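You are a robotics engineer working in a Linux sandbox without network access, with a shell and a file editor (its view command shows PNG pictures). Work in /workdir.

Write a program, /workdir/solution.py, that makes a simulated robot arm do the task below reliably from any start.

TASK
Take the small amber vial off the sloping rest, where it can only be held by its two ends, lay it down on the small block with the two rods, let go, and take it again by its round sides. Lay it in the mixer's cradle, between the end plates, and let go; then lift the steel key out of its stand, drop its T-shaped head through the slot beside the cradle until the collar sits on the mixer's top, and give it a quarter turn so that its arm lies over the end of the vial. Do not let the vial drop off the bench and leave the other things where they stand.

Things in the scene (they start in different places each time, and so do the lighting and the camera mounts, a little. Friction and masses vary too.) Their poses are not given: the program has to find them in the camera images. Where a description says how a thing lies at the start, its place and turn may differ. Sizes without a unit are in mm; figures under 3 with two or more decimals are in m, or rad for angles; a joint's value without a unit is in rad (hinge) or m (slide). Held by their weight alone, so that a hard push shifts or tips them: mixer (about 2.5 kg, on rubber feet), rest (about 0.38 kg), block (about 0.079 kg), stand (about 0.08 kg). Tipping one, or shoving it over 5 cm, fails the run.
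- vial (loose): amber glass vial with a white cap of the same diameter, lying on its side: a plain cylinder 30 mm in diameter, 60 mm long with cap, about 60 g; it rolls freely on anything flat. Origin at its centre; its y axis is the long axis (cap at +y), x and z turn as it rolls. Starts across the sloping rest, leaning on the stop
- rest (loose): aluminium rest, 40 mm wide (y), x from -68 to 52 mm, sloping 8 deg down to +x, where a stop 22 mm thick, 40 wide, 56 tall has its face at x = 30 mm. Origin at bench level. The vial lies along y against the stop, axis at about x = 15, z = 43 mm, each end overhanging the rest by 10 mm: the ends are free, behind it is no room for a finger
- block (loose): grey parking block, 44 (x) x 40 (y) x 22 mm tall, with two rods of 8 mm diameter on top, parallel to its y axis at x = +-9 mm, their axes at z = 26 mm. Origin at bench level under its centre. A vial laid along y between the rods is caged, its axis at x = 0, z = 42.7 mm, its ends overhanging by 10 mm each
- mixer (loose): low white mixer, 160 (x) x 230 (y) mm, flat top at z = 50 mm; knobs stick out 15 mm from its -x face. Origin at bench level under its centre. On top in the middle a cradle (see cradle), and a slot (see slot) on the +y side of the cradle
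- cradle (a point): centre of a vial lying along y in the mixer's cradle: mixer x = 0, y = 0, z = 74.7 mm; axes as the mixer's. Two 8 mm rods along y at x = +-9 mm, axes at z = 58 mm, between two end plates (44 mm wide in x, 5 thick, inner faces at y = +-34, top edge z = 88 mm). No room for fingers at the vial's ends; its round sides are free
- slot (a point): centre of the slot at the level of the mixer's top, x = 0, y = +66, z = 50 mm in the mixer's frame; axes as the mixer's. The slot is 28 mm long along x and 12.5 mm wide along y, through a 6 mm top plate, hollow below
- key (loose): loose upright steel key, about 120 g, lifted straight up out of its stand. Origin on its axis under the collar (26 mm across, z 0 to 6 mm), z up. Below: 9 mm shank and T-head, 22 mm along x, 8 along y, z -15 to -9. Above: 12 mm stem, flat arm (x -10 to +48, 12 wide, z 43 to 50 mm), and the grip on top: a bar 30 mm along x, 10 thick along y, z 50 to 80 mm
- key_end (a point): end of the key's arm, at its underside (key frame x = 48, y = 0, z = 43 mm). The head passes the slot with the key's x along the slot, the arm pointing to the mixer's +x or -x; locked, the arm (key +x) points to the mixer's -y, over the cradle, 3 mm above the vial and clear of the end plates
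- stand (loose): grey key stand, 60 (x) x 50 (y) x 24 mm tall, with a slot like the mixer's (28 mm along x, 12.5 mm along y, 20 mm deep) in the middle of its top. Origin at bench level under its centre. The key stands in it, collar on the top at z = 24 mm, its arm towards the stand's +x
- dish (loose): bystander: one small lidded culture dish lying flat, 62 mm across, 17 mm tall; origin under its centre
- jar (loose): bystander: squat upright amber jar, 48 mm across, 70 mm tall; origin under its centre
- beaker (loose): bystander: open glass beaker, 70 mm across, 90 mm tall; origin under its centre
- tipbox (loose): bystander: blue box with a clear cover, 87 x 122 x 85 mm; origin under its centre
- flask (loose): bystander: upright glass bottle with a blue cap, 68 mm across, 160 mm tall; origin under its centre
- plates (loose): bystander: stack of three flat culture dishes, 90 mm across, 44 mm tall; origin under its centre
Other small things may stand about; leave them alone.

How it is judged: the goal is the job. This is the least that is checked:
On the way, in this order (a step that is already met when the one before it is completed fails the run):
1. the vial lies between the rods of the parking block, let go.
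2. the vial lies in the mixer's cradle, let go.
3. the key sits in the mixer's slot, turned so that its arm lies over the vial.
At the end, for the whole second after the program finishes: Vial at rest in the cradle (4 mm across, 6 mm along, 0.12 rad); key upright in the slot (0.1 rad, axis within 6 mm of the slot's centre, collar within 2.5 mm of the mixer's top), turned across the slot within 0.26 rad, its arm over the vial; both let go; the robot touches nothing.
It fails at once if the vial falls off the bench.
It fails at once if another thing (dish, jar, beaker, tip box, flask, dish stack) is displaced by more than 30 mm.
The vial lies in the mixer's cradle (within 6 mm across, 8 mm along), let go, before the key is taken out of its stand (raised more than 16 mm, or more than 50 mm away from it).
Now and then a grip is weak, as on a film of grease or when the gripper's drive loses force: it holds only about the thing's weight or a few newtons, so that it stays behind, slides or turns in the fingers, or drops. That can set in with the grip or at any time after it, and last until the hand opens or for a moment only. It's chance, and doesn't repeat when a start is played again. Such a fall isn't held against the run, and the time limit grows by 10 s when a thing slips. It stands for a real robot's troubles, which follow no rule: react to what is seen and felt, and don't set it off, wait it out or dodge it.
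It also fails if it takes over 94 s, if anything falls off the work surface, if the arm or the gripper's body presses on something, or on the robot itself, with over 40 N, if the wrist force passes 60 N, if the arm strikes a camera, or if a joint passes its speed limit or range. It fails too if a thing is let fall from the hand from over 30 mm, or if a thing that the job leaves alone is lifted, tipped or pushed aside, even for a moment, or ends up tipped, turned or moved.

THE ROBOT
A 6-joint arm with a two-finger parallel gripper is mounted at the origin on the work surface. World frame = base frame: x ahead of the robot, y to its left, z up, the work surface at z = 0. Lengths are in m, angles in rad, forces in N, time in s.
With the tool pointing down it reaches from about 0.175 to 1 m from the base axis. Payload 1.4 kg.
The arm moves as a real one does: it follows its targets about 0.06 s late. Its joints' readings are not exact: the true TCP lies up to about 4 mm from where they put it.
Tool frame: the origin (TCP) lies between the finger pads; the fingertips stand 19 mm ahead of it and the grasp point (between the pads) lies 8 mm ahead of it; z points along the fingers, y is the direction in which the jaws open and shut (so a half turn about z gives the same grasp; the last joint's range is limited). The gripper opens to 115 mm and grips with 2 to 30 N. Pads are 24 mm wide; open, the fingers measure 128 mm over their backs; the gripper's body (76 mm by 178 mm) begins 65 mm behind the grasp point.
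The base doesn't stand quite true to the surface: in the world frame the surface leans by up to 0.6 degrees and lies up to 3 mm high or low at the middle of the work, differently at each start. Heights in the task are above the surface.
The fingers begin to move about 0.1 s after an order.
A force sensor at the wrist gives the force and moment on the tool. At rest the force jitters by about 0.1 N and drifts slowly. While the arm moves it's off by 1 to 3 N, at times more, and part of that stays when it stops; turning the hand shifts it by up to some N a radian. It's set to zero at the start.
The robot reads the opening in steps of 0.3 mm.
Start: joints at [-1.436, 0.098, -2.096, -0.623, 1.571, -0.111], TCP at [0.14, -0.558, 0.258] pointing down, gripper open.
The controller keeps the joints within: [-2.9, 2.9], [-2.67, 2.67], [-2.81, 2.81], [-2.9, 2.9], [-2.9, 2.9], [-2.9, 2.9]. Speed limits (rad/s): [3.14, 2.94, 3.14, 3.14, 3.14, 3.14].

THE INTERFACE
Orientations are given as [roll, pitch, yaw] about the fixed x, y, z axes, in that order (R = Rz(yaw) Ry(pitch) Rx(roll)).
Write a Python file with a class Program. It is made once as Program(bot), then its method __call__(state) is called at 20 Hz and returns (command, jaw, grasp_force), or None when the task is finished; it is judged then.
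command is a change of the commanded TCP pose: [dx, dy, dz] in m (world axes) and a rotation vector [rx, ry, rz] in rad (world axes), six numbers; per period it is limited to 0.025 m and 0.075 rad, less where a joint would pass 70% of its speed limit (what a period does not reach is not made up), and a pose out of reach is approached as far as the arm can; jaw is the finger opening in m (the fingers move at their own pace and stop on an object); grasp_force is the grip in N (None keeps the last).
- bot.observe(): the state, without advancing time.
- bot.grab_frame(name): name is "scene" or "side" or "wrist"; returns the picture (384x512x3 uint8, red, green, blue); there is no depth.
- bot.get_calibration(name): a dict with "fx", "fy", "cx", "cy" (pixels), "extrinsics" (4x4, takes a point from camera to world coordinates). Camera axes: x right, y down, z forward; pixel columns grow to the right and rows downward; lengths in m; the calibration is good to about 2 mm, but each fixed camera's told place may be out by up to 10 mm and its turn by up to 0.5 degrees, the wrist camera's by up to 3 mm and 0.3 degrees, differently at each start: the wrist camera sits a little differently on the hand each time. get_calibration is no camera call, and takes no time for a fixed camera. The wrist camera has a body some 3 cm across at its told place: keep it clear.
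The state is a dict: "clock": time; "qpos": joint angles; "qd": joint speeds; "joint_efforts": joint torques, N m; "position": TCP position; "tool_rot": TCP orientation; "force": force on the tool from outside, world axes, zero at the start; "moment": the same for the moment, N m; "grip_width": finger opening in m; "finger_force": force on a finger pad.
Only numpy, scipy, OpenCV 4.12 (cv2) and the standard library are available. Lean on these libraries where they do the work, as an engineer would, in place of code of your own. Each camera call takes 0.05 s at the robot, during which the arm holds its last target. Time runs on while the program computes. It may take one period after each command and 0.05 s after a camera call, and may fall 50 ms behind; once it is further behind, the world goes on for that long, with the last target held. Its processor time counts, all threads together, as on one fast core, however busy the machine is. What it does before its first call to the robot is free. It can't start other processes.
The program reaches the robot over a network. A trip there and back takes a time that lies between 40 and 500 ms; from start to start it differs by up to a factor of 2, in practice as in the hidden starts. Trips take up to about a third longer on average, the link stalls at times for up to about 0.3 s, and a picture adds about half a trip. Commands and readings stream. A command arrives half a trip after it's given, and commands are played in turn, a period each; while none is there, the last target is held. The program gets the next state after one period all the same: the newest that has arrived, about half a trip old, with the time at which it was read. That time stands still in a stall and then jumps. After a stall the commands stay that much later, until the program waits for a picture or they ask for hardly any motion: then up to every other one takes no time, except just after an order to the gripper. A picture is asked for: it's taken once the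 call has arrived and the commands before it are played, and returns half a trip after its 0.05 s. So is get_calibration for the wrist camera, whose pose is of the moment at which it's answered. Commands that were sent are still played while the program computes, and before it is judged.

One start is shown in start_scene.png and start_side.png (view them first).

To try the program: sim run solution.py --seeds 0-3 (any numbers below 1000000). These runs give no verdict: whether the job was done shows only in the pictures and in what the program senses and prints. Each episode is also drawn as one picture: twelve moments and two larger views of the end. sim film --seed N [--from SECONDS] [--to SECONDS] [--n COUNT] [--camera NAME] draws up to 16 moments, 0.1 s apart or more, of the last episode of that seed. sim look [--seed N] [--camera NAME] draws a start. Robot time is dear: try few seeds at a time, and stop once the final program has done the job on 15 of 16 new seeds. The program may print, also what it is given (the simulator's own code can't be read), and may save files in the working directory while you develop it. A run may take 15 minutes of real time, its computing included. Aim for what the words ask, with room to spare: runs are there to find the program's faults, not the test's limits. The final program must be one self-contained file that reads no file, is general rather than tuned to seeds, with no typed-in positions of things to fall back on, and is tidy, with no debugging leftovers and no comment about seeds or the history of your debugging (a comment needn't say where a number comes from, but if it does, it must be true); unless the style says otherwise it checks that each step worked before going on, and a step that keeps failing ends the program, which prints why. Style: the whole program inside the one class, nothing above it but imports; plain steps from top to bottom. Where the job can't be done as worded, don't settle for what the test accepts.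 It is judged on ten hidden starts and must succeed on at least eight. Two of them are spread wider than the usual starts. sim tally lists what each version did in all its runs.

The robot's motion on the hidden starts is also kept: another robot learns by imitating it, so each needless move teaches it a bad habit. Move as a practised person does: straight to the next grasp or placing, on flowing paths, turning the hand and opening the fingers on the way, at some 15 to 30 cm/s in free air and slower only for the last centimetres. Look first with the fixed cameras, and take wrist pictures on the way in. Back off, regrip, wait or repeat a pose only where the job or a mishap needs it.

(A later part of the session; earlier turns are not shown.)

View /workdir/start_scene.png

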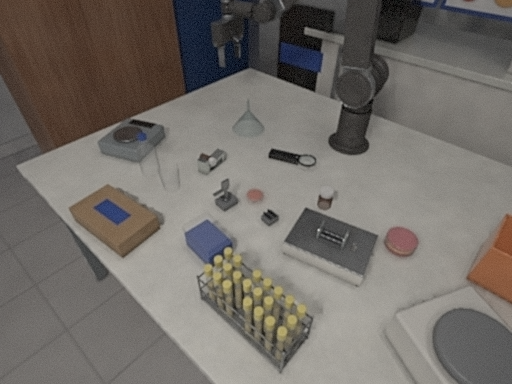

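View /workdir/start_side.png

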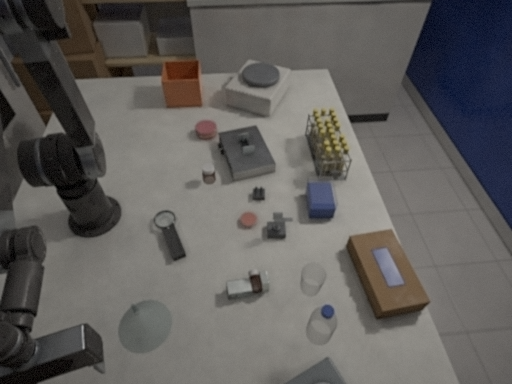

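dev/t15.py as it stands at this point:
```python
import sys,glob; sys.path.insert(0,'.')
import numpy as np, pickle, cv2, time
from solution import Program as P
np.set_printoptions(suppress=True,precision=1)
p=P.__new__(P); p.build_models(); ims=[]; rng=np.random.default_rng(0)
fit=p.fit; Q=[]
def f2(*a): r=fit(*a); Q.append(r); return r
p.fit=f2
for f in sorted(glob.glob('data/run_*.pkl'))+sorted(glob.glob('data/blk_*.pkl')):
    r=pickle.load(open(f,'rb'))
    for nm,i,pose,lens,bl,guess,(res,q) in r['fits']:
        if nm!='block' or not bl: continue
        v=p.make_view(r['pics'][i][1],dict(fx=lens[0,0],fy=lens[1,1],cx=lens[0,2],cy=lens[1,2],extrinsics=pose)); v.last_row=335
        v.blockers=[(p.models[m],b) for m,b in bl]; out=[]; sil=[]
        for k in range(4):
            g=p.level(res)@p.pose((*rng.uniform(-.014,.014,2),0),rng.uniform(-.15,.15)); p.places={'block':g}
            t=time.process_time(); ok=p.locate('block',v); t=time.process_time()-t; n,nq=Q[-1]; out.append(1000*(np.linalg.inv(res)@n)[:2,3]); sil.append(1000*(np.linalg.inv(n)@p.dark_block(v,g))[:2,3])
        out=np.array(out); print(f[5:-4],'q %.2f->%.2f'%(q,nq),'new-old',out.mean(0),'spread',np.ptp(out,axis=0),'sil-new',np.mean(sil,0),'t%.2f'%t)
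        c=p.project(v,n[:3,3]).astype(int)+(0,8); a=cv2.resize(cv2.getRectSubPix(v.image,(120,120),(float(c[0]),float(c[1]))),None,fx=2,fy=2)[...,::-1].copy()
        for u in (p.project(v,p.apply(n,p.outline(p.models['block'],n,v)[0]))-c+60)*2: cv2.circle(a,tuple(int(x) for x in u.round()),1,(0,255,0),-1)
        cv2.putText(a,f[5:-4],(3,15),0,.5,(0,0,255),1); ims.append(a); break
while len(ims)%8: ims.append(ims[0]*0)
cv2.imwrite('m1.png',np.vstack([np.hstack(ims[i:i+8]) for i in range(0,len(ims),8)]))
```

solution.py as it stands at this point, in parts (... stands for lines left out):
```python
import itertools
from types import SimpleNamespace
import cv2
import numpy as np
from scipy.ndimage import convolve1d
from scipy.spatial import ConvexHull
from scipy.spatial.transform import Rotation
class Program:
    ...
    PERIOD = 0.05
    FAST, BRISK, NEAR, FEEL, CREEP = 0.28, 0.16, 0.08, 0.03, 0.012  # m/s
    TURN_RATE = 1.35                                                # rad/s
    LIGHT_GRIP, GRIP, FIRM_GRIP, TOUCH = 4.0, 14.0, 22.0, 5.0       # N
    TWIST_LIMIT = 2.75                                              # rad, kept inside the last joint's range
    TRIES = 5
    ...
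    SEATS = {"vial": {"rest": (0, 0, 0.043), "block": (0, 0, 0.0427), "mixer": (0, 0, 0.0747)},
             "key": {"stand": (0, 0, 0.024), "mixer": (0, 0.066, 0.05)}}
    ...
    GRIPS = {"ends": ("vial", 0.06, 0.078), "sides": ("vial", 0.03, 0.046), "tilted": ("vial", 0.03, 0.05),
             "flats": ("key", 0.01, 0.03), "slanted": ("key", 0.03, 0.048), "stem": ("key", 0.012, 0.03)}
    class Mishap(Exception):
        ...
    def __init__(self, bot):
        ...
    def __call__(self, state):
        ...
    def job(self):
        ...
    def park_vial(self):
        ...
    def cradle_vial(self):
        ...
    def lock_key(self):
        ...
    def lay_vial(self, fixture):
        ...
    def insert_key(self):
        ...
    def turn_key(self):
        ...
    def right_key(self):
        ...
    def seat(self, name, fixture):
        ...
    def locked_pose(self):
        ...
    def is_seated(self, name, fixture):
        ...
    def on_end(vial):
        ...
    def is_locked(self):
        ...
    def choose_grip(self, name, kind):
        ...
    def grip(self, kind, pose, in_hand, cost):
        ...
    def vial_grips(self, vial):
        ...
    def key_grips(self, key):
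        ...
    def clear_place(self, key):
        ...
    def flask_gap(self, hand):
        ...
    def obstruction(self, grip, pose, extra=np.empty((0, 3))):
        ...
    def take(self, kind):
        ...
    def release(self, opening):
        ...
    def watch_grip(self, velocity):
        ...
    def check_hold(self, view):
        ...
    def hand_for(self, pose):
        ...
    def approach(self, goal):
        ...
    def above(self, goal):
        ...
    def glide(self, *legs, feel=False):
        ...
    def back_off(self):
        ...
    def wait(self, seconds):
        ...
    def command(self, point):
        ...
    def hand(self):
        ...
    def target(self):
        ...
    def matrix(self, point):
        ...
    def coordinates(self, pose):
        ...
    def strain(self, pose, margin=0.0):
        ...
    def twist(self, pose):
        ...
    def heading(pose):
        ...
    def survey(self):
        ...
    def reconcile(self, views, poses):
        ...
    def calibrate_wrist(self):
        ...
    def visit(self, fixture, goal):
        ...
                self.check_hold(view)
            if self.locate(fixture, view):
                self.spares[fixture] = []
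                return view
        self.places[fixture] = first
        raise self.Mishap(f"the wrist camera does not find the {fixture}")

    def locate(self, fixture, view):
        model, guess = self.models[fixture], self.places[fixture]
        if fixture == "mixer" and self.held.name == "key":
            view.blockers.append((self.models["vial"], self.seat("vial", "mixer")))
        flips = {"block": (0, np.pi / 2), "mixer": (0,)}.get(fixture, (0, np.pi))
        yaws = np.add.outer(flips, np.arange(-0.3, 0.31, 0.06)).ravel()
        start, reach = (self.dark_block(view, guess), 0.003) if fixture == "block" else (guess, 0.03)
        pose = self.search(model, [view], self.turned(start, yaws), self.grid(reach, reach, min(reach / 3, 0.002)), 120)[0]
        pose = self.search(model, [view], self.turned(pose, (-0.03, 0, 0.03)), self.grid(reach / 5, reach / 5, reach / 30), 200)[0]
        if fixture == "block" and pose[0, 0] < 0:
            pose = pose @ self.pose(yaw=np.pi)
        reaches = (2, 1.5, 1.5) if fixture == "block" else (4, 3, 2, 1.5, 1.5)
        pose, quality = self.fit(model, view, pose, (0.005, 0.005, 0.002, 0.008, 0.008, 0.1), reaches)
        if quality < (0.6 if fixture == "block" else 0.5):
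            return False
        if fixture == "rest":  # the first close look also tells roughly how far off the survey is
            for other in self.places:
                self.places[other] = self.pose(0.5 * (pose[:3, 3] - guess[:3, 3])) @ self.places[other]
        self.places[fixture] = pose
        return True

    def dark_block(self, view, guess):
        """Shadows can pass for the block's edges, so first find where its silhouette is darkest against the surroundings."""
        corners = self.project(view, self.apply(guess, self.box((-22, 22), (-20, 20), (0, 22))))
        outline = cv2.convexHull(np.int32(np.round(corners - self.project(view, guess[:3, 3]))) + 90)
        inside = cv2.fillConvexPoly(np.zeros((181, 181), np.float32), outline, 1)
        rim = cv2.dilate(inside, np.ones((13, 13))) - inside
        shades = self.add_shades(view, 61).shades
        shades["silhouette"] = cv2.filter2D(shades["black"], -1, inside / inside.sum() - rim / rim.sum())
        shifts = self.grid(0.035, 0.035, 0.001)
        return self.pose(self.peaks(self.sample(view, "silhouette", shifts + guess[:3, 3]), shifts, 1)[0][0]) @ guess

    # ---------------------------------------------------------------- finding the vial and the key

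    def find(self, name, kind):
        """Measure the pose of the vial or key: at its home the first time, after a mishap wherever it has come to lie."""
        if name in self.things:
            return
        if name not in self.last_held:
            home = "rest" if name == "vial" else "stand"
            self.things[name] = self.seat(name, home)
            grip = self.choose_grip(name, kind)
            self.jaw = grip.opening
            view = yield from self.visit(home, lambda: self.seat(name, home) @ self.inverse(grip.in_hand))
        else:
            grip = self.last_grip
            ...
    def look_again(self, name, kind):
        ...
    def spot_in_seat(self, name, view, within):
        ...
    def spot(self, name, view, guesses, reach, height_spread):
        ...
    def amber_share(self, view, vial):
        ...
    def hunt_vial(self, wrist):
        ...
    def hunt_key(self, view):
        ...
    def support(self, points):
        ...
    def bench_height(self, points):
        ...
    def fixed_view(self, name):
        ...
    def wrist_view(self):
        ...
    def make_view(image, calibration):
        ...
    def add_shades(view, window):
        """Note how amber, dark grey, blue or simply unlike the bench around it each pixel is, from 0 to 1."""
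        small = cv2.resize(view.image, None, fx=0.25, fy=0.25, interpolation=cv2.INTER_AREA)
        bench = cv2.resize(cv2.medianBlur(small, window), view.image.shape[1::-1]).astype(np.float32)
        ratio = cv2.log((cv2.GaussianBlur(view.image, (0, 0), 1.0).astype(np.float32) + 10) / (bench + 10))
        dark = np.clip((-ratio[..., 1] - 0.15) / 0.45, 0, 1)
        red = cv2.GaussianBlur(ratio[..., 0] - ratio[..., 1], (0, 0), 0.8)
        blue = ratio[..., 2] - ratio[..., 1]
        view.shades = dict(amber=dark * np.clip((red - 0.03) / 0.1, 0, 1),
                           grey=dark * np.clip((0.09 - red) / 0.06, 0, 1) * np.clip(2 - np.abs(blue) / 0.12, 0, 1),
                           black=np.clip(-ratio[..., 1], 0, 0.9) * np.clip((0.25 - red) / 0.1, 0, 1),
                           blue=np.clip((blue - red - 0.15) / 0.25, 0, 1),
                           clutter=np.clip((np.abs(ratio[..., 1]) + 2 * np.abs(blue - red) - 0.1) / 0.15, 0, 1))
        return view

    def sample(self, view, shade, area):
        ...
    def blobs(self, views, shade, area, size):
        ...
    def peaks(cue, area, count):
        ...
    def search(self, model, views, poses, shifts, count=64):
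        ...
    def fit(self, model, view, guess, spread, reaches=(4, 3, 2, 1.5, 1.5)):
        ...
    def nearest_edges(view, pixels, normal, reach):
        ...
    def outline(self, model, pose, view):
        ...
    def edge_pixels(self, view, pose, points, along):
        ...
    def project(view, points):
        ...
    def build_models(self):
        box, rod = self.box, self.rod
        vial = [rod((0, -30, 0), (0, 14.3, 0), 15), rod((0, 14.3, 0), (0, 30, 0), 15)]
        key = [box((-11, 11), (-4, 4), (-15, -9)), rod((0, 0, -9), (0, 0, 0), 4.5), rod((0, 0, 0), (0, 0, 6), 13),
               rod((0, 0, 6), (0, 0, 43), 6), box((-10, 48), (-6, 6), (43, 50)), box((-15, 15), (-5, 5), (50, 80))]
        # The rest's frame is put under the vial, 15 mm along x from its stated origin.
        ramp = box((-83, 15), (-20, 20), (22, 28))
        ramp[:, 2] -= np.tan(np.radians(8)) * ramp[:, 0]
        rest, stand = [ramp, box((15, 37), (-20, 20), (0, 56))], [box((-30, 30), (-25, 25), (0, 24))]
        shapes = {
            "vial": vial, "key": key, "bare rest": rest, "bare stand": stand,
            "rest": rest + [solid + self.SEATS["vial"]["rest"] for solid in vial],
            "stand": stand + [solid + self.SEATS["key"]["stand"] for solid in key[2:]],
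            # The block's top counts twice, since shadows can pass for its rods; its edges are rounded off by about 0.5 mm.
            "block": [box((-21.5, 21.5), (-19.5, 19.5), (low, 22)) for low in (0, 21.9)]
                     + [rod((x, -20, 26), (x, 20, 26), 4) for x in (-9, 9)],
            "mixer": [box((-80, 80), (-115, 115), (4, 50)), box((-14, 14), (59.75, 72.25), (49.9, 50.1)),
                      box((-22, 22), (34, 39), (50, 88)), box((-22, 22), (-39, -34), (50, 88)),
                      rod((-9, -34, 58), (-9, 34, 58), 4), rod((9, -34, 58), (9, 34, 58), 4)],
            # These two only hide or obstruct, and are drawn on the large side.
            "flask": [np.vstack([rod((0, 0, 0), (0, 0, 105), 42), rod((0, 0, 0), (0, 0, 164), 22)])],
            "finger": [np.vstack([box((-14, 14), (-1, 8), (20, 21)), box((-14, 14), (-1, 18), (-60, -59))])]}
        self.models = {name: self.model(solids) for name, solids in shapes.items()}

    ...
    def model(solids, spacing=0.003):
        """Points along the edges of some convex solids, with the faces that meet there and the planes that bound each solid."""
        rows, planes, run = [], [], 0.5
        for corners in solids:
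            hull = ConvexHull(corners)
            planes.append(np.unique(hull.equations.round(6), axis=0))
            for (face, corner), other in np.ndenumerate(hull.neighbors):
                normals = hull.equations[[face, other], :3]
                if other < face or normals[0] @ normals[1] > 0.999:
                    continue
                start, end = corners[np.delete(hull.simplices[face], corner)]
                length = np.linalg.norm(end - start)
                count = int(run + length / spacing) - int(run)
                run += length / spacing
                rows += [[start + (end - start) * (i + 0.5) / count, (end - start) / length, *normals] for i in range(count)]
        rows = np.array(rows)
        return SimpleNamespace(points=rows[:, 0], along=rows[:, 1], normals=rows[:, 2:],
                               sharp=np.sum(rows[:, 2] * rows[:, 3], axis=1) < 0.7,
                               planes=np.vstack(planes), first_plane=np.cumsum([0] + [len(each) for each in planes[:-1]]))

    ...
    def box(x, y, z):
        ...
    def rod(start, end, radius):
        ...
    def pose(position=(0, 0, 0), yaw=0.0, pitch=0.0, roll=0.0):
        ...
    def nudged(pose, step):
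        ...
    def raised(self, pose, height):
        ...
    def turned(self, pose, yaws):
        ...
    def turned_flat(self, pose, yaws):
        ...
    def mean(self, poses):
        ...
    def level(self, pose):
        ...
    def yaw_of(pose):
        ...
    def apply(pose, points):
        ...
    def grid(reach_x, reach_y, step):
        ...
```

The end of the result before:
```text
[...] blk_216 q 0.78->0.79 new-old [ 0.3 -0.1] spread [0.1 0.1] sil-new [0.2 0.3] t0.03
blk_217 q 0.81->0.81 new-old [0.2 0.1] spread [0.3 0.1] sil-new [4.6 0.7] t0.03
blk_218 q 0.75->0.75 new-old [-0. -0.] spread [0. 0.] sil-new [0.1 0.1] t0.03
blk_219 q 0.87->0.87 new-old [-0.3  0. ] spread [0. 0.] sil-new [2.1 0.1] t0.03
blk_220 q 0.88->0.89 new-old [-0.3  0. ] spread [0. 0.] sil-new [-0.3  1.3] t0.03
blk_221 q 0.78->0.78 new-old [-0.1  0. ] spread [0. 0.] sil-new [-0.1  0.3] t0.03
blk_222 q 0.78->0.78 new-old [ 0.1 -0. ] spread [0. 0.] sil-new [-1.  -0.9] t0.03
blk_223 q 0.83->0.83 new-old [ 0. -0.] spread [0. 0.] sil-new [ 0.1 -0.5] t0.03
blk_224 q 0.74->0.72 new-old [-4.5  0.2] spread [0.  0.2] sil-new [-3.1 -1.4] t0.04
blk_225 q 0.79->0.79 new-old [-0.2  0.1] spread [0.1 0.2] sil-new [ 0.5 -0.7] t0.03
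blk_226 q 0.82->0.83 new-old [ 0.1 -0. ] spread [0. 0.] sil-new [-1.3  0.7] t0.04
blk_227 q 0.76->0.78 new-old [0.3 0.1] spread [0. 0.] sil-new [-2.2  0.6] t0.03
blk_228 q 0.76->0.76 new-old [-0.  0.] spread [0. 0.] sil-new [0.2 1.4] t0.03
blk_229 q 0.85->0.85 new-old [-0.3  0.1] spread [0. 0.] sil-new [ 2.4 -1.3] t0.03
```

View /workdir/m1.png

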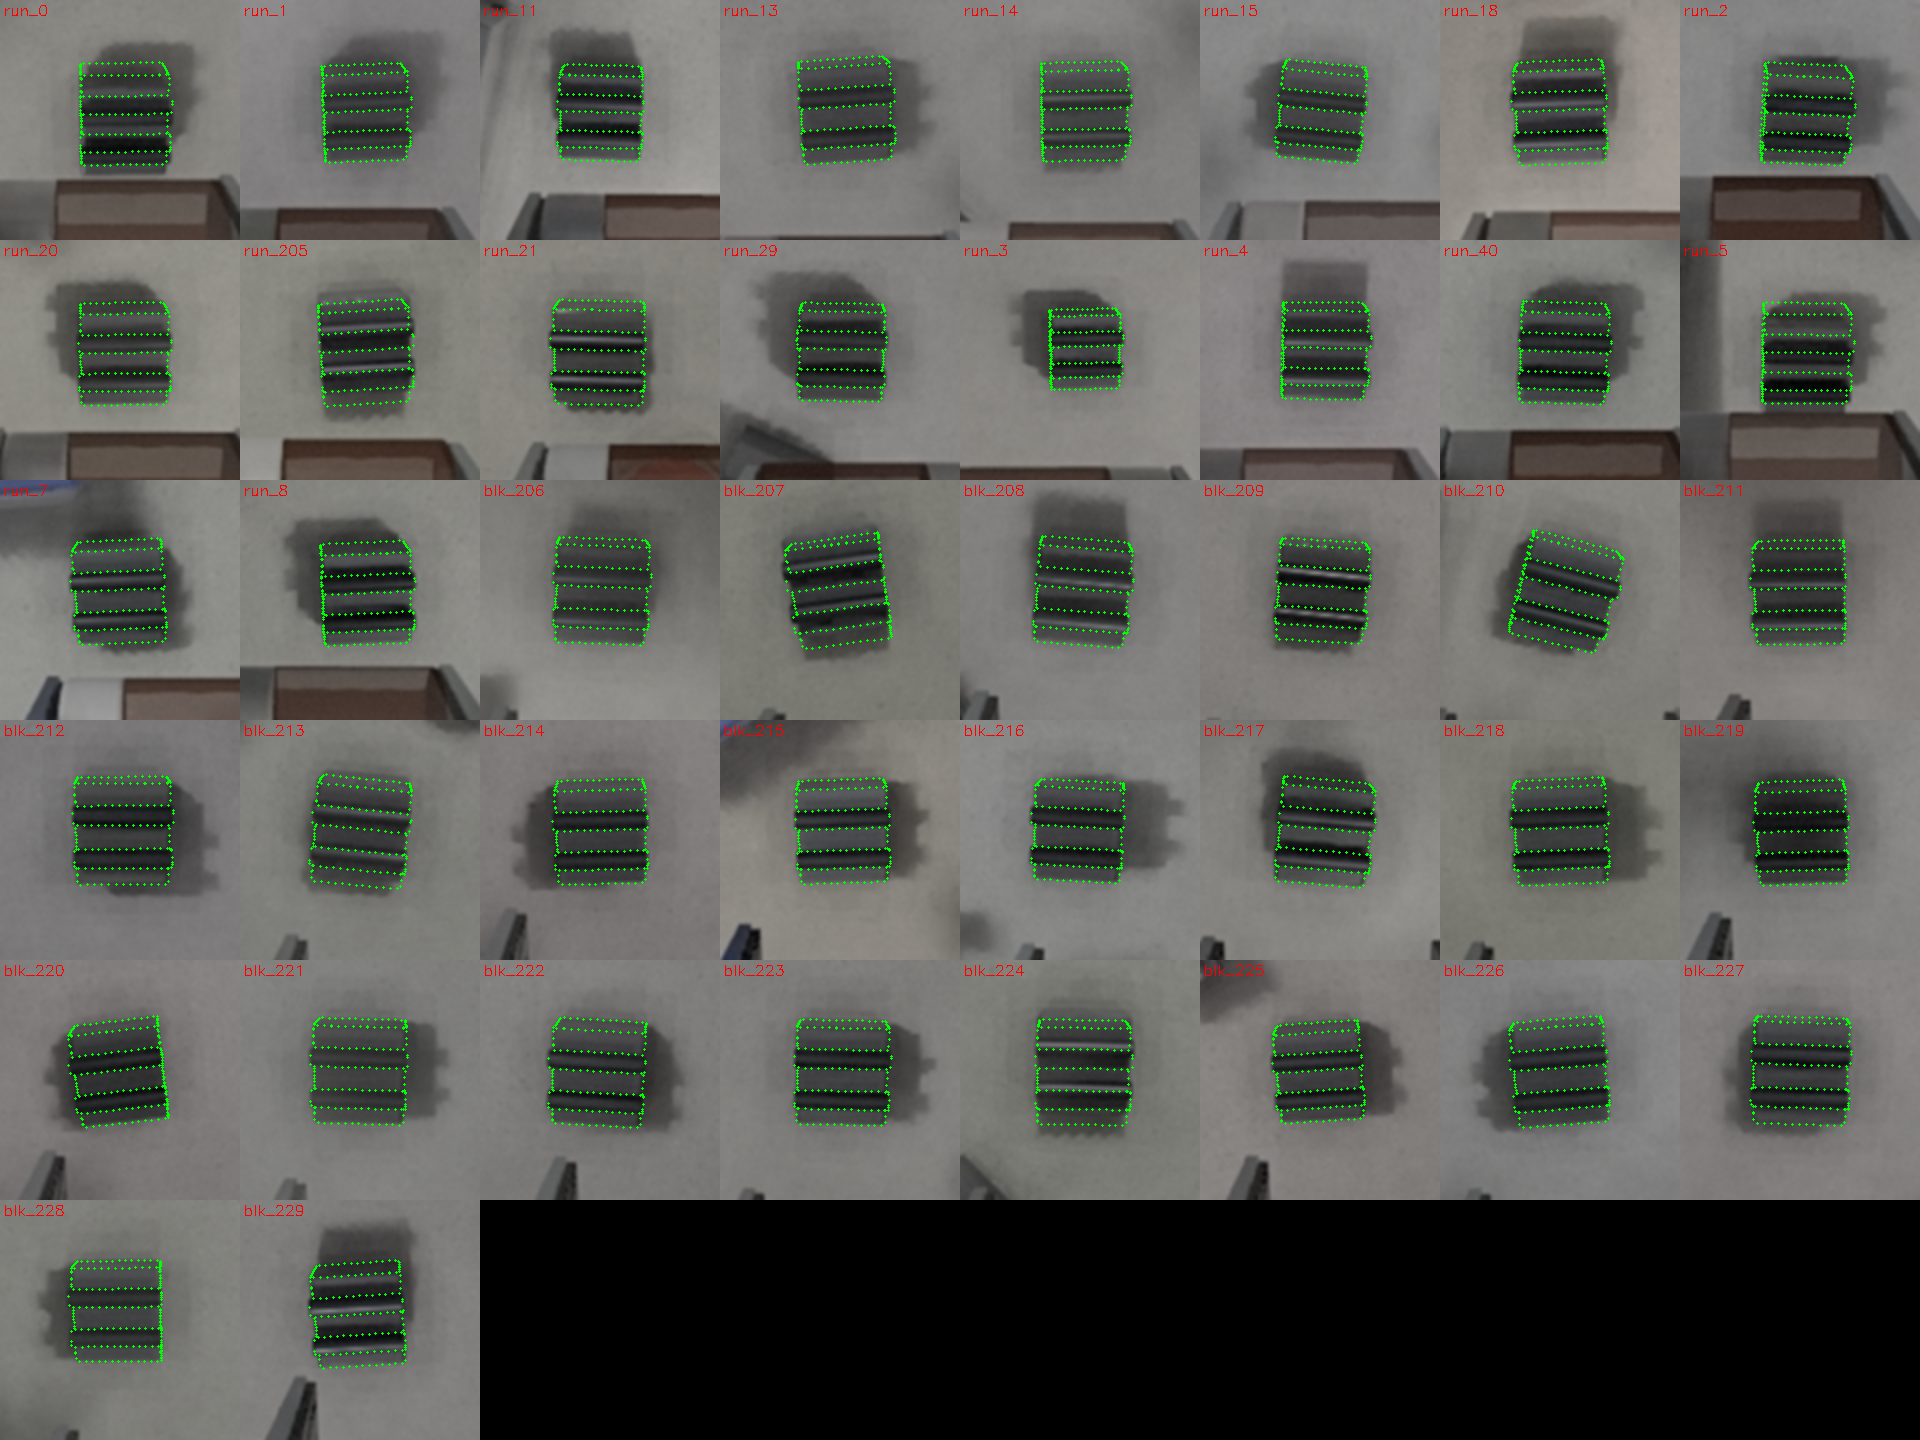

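```bash
cd /workdir && cat > dev/t16.py <<'E'
import sys,glob; sys.path.insert(0,'.')
import numpy as np, pickle, cv2
from solution import Program as P
p=P.__new__(P); ims=[]
for f in 'run_205 run_0 run_5 run_7 run_11 run_4 blk_207 blk_208 blk_213 blk_224 blk_212 blk_229'.split():
    r=pickle.load(open('data/%s.pkl'%f,'rb'))
    nm,i,pose,lens,bl,guess,(res,q)=[x for x in r['fits'] if x[0]=='block' and x[4]][0]
    v=p.make_view(r['pics'][i][1],dict(fx=lens[0,0],fy=lens[1,1],cx=lens[0,2],cy=lens[1,2],extrinsics=pose))
    c=p.project(v,res[:3,3])+(0,8); a=cv2.getRectSubPix(v.image,(100,100),(round(c[0])+.5,round(c[1])+.5))
    b=cv2.GaussianBlur(a.astype(np.float32),(0,0),1); ch=np.log(b[...,2]/b[...,1])+np.log(b[...,2]/b[...,0]); ch-=np.median(ch)
    g=np.clip(128+ch*600,0,255).astype(np.uint8)
    im=cv2.resize(np.hstack([cv2.convertScaleAbs(a[...,::-1],alpha=1.7),cv2.merge([g]*3)]),None,fx=3.2,fy=3.2,interpolation=cv2.INTER_CUBIC); cv2.putText(im,f,(3,15),0,.6,(0,0,255),1); ims.append(im)
cv2.imwrite('m1.png',np.vstack([np.hstack(ims[i:i+3]) for i in range(0,len(ims),3)]))
E
python3 dev/t16.py
```

View /workdir/m1.png

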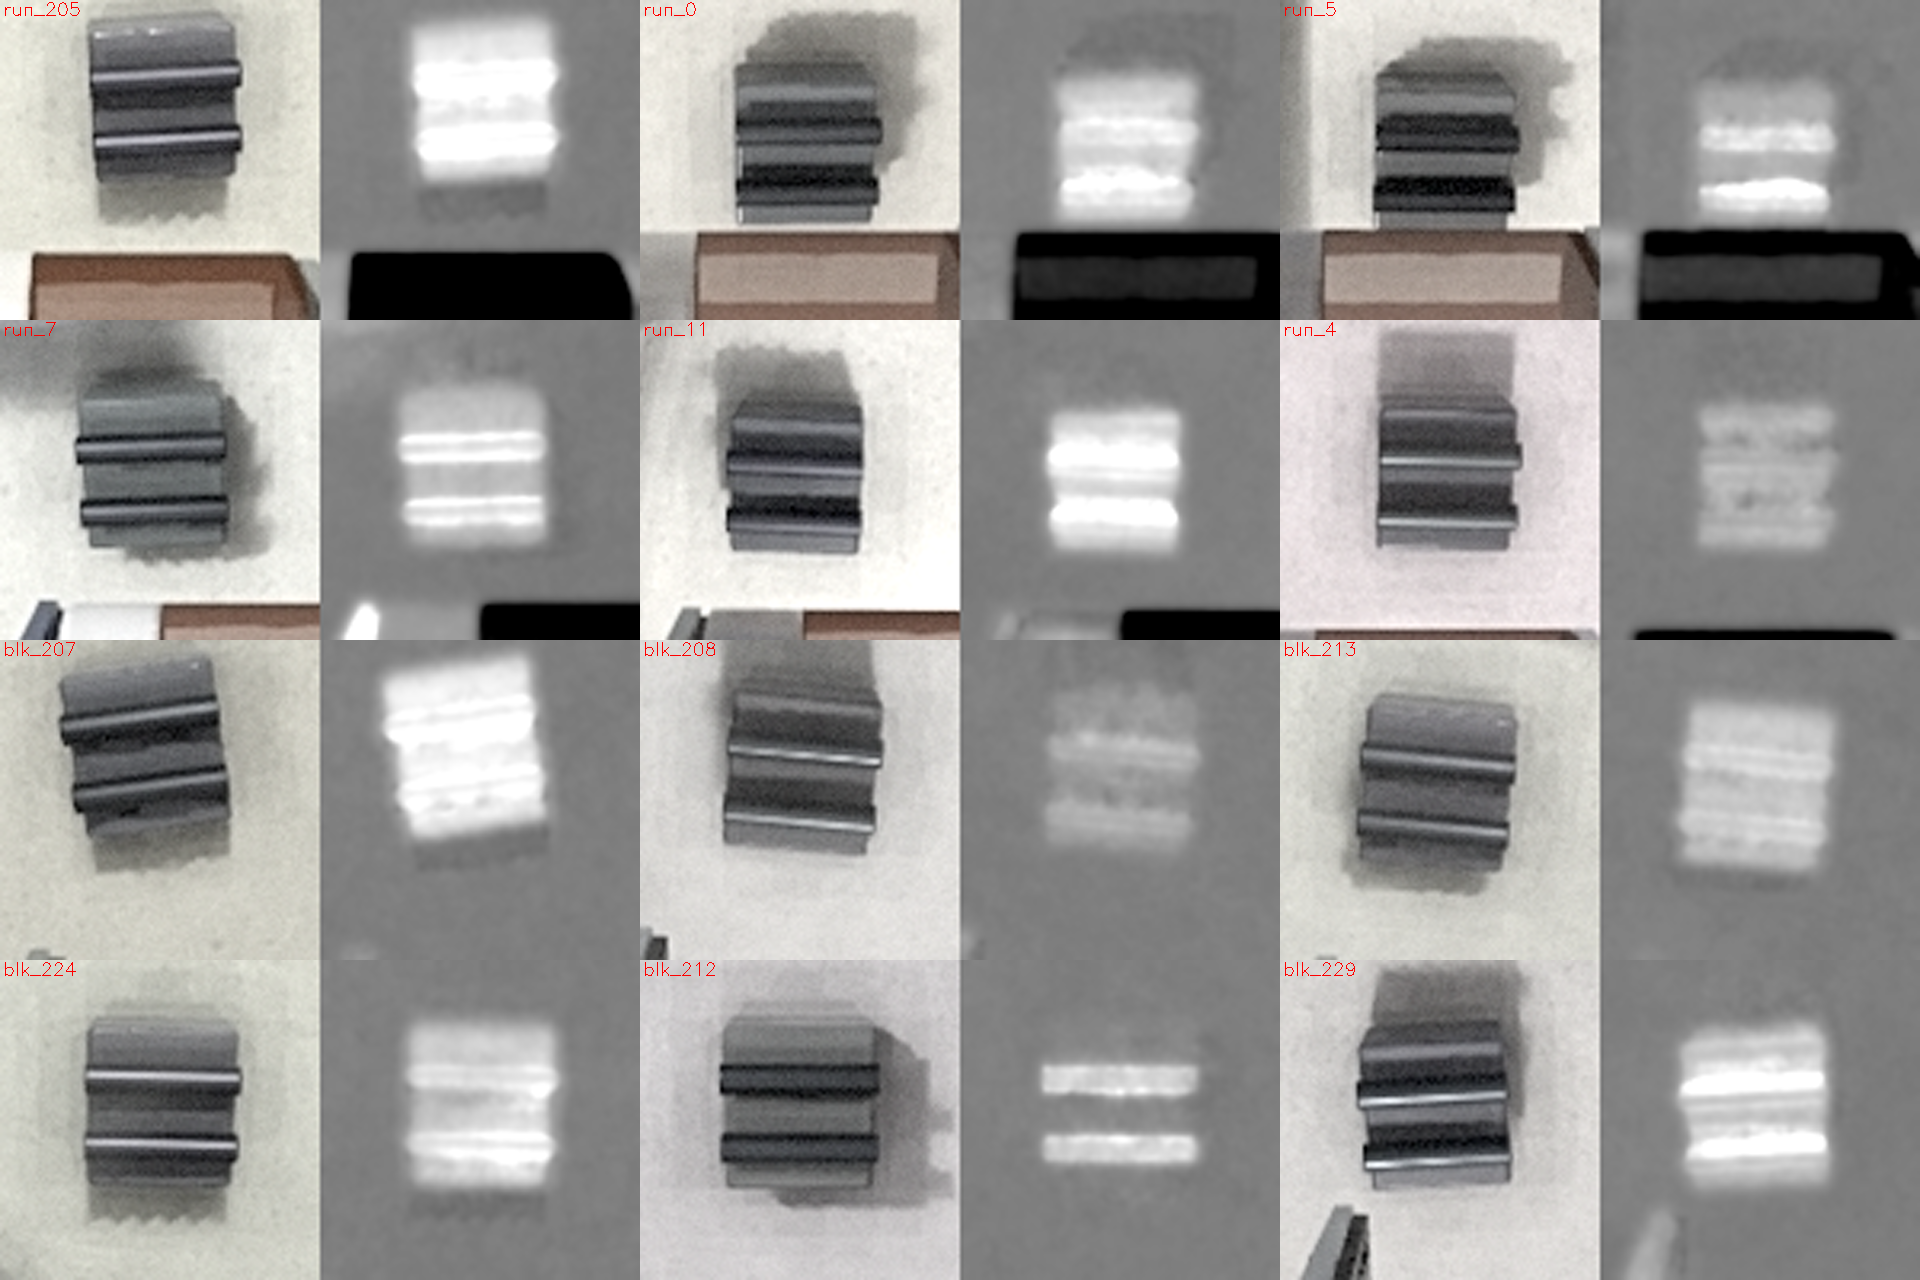

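```bash
cd /workdir && python3 - <<'E'
s=open('solution.py').read()
i=s.index('    def locate(');j=s.index('    # ---------------------------------------------------------------- finding the vial and the key')
s=s[:i]+'''    def locate(self, fixture, view):
        """Measure a fixture's pose in a wrist picture; returns whether it is there."""
        model, guess = self.models[fixture], self.places[fixture]
        if fixture == "mixer" and self.held.name == "key":
            view.blockers.append((self.models["vial"], self.seat("vial", "mixer")))
        if fixture == "block":
            pose, match = self.match_block(view, guess)
            pose = self.fit(model, view, pose, (0.0005, 0.001, 0.001, 0.008, 0.008, 0.05), (1.5, 1, 1))[0]
        else:
            yaws = np.add.outer((0,) if fixture == "mixer" else (0, np.pi), np.arange(-0.3, 0.31, 0.06)).ravel()
            pose = self.search(model, [view], self.turned(guess, yaws), self.grid(0.03, 0.03, 0.002), 120)[0]
            pose = self.search(model, [view], self.turned(pose, (-0.03, 0, 0.03)), self.grid(0.007, 0.007, 0.001), 200)[0]
            pose, match = self.fit(model, view, pose, (0.005, 0.005, 0.002, 0.008, 0.008, 0.1))
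        if match < 0.5:
            return False
        if fixture == "rest":  # the first close look also tells roughly how far off the survey is
            for other in self.places:
                self.places[other] = self.pose(0.5 * (pose[:3, 3] - guess[:3, 3])) @ self.places[other]
        self.places[fixture] = pose
        return True

    def match_block(self, view, guess):
        """Shadows can pass for the block's edges, so it is matched by its steely tint, which is strongest on the rods."""
        steel = self.add_shades(view, 61).shades["steel"]
        for reach, yaws in ((0.035, np.arange(-1.5, 1.55, 0.1) - self.yaw_of(guess)), (0.004, np.arange(-0.08, 0.09, 0.02))):
            shifts, options = self.grid(reach, reach, reach / 30), []
            centre = self.project(view, guess[:3, 3])
            window = cv2.getRectSubPix(steel, (271, 271), tuple(centre))
            pixels = np.float32(self.project(view, guess[:3, 3] + shifts) - centre + 75)
            for pose in self.turned(guess, yaws):
                template = np.zeros((121, 121), np.float32)
                for solid, tint in zip(self.models["block"].solids, (0.5, 1, 1)):
                    corners = self.project(view, self.apply(pose, solid)) - centre + 60
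                    cv2.fillConvexPoly(template, cv2.convexHull(np.int32(np.round(corners))), tint)
                scores = cv2.matchTemplate(window, cv2.GaussianBlur(template, (0, 0), 1.5), cv2.TM_CCOEFF_NORMED)
                shift, score = self.peaks(cv2.remap(scores, pixels, None, cv2.INTER_LINEAR), shifts, 1)[0]
                options.append((self.pose(shift) @ pose, score))
            guess, score = max(options, key=lambda option: option[1])
        return guess, score

'''+s[j:]
def rep(a,b,n=1):
    global s
    assert s.count(a)==n,(a,s.count(a))
    s=s.replace(a,b)
rep('''                           black=np.clip(-ratio[..., 1], 0, 0.9) * np.clip((0.25 - red) / 0.1, 0, 1),
''','''                           steel=np.clip((2 * blue - red) / 0.2, 0, 1) * np.clip((0.9 - 2 * blue + red) / 0.3, 0, 1) * dark,
''')
rep('''            # The block's top counts twice, since shadows can pass for its rods; its edges are rounded off by about 0.5 mm.
            "block": [box((-21.5, 21.5), (-19.5, 19.5), (low, 22)) for low in (0, 21.9)]
                     + [rod((x, -20, 26), (x, 20, 26), 4) for x in (-9, 9)],
''','''            # The block's edges are rounded off by about 0.5 mm.
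            "block": [box((-21.5, 21.5), (-19.5, 19.5), (0, 22))] + [rod((x, -20, 26), (x, 20, 26), 4) for x in (-9, 9)],
''')
rep('return SimpleNamespace(points=rows[:, 0]','return SimpleNamespace(solids=solids, points=rows[:, 0]')
rep('how amber, dark grey, blue or','how amber, dark grey, steely, blue or')
open('solution.py','w').write(s)
t=open('dev/t15.py').read()
t=t.replace("p.dark_block(v,g))[:2,3])","(M:=p.match_block(v,g))[0])[:2,3])").replace("'t%.2f'%t)","'t%.2f'%t,'match %.2f'%M[1],'yaw %.2f %.2f'%(p.yaw_of(np.linalg.inv(res)@n),p.yaw_of(np.linalg.inv(M[0])@n)))").replace("rng.uniform(-.15,.15)","rng.uniform(-.4,.4)")
open('dev/t15.py','w').write(t)
E
OMP_NUM_THREADS=1 OPENBLAS_NUM_THREADS=1 python3 dev/t15.py
```

View /workdir/m1.png

```text
run_0 q 0.86->0.80 new-old [0.6 0.3] spread [0.2 0. ] sil-new [ 0.3 -0.4] t0.08 match 0.94 yaw -0.01 0.08
run_1 q 0.77->0.75 new-old [-0.2  0.2] spread [0.5 0.1] sil-new [-0.4  0.1] t0.10 match 0.96 yaw -0.00 0.02
run_11 q 0.73->0.46 new-old [-2.1 -0.5] spread [1.5 0.2] sil-new [ 0.  -0.1] t0.09 match 0.93 yaw 0.07 0.03
run_13 q 0.88->0.83 new-old [-0.   0.1] spread [0.3 0.1] sil-new [-0.3  0. ] t0.08 match 0.96 yaw 0.00 -0.00
run_14 q 0.85->0.32 new-old [ 0.  -1.4] spread [1.  0.1] sil-new [ 0.2 -0. ] t0.10 match 0.92 yaw 1.58 -0.03
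run_15 q 0.73->0.76 new-old [-0.   0.1] spread [0.1 0.2] sil-new [0.2 0.5] t0.10 match 0.94 yaw 0.00 -0.02
run_18 q 0.79->0.56 new-old [ 4.6 -0.1] spread [0.2 0.3] sil-new [-0.3 -0.2] t0.09 match 0.95 yaw 0.02 0.02
run_2 q 0.77->0.74 new-old [0.1 0.2] spread [0.2 0.1] sil-new [ 0.3 -0.4] t0.09 match 0.92 yaw -0.00 -0.02
run_20 q 0.79->0.41 new-old [-1.9  0.3] spread [0.3 0.1] sil-new [-0.2 -0. ] t0.10 match 0.93 yaw 0.07 0.03
run_205 q 0.72->0.70 new-old [13.5 -0.1] spread [0.7 0. ] sil-new [-0.3 -0.3] t0.10 match 0.94 yaw 0.00 0.02
run_21 q 0.80->0.77 new-old [-0.2 -0. ] spread [0.2 0.1] sil-new [-0.2 -0.2] t0.07 match 0.94 yaw 0.00 -0.02
run_29 q 0.75->0.71 new-old [-0.2 -0. ] spread [0.4 0.1] sil-new [-0.2 -0.1] t0.08 match 0.92 yaw 0.00 -0.01
run_3 q 0.81->0.75 new-old [-0.2 -0.1] spread [0.3 0.1] sil-new [-0.2  0.1] t0.09 match 0.96 yaw -0.01 0.02
run_4 q 0.72->0.34 new-old [-2.1 -0.9] spread [1.  0.9] sil-new [-0.2 -0.4] t0.08 match 0.90 yaw -1.50 0.01
run_40 q 0.85->0.83 new-old [ 0.2 -0.1] spread [0.2 0.1] sil-new [ 0.2 -0.2] t0.07 match 0.96 yaw -0.00 0.01
run_5 q 0.77->0.69 new-old [-1.7  0.3] spread [1.  0.2] sil-new [ 0.3 -0.1] t0.08 match 0.85 yaw -0.01 0.02
run_7 q 0.79->0.21 new-old [ -3.7 -14.8] spread [ 5.4 21.9] sil-new [-0.1 -0.4] t0.09 match 0.22 yaw 1.58 0.01
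run_8 q 0.83->0.75 new-old [0.6 0.2] spread [0.4 0.1] sil-new [0.7 0.3] t0.08 match 0.96 yaw 0.00 0.01
blk_206 q 0.73->0.70 new-old [-0.4 -0.1] spread [0.4 0. ] sil-new [ 0.  -0.4] t0.09 match 0.94 yaw -0.00 0.00
blk_207 q 0.78->0.67 new-old [11.   0.2] spread [0.6 0.1] sil-new [-0.3  0.3] t0.09 match 0.94 yaw 0.01 0.01
blk_208 q 0.74->0.63 new-old [4.2 0.1] spread [0.6 0.2] sil-new [-0.1  0. ] t0.08 match 0.91 yaw 0.04 -0.04
blk_209 q 0.79->0.79 new-old [ 0. -0.] spread [0.1 0. ] sil-new [-0.1  0.2] t0.08 match 0.93 yaw -0.01 -0.01
blk_210 q 0.50->0.69 new-old [ 3.3 -6.2] spread [0.2 0.1] sil-new [-0.3  0.4] t0.10 match 0.94 yaw 0.04 -0.03
blk_211 q 0.80->0.68 new-old [-1.4  0.1] spread [0.4 0.1] sil-new [-0.  -0.1] t0.08 match 0.95 yaw -0.00 0.00
blk_212 q 0.79->0.75 new-old [-0.3 -0.2] spread [0.3 0.1] sil-new [ 0.  -0.1] t0.08 match 0.85 yaw -0.01 0.02
blk_213 q 0.71->0.71 new-old [0. 0.] spread [0.2 0.1] sil-new [-0.  0.] t0.08 match 0.94 yaw 0.00 -0.03
blk_214 q 0.78->0.80 new-old [-0.1  0.1] spread [0.2 0.1] sil-new [-0.1  0.2] t0.08 match 0.96 yaw -0.00 -0.01
blk_215 q 0.85->0.84 new-old [ 0.3 -0.4] spread [0.4 0.1] sil-new [ 0.6 -0.8] t0.08 match 0.83 yaw 0.01 -0.04
blk_216 q 0.78->0.76 new-old [-0. -0.] spread [0.3 0.1] sil-new [ 0.2 -0.1] t0.07 match 0.96 yaw 0.00 -0.01
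blk_217 q 0.81->0.55 new-old [0.8 0.4] spread [1.1 0.3] sil-new [0.4 0.2] t0.07 match 0.96 yaw 0.02 -0.01
blk_218 q 0.75->0.79 new-old [ 0.1 -0.1] spread [0.3 0.1] sil-new [ 0.2 -0.2] t0.09 match 0.97 yaw -0.00 -0.01
blk_219 q 0.87->0.80 new-old [0. 0.] spread [0.3 0.1] sil-new [0.3 0.4] t0.09 match 0.94 yaw -0.01 0.01
blk_220 q 0.88->0.86 new-old [-0.1  0. ] spread [0.2 0.1] sil-new [0.1 0.4] t0.09 match 0.96 yaw 0.00 0.01
blk_221 q 0.78->0.77 new-old [ 0.  -0.3] spread [0.3 0.2] sil-new [ 0.3 -0.8] t0.09 match 0.95 yaw -0.00 -0.02
blk_222 q 0.78->0.80 new-old [ 0.  -0.1] spread [0.3 0.1] sil-new [0.2 0.1] t0.08 match 0.95 yaw -0.01 0.03
blk_223 q 0.83->0.81 new-old [-0.2 -0.3] spread [0.3 0.3] sil-new [ 0.1 -0.1] t0.08 match 0.97 yaw -0.01 0.03
blk_224 q 0.74->0.30 new-old [ 0.4 -1.3] spread [0.3 0.3] sil-new [ 0.1 -0.8] t0.08 match 0.91 yaw -1.60 0.01
blk_225 q 0.79->0.80 new-old [-0.1 -0.1] spread [0.2 0.2] sil-new [-0.1 -0.2] t0.08 match 0.95 yaw -0.01 0.02
blk_226 q 0.82->0.82 new-old [-0.1  0. ] spread [0.2 0.1] sil-new [0.1 0.2] t0.08 match 0.96 yaw 0.00 -0.02
blk_227 q 0.76->0.74 new-old [-0.2  0. ] spread [0.2 0.1] sil-new [-0.1  0.2] t0.09 match 0.96 yaw 0.01 -0.04
blk_228 q 0.76->0.79 new-old [-0.1  0.2] spread [0.1 0. ] sil-new [-0.1  0.2] t0.10 match 0.95 yaw -0.00 0.01
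blk_229 q 0.85->0.57 new-old [ 3.5 -0.1] spread [0.5 0.4] sil-new [-0.2 -0.3] t0.09 match 0.94 yaw -0.03 0.01
```

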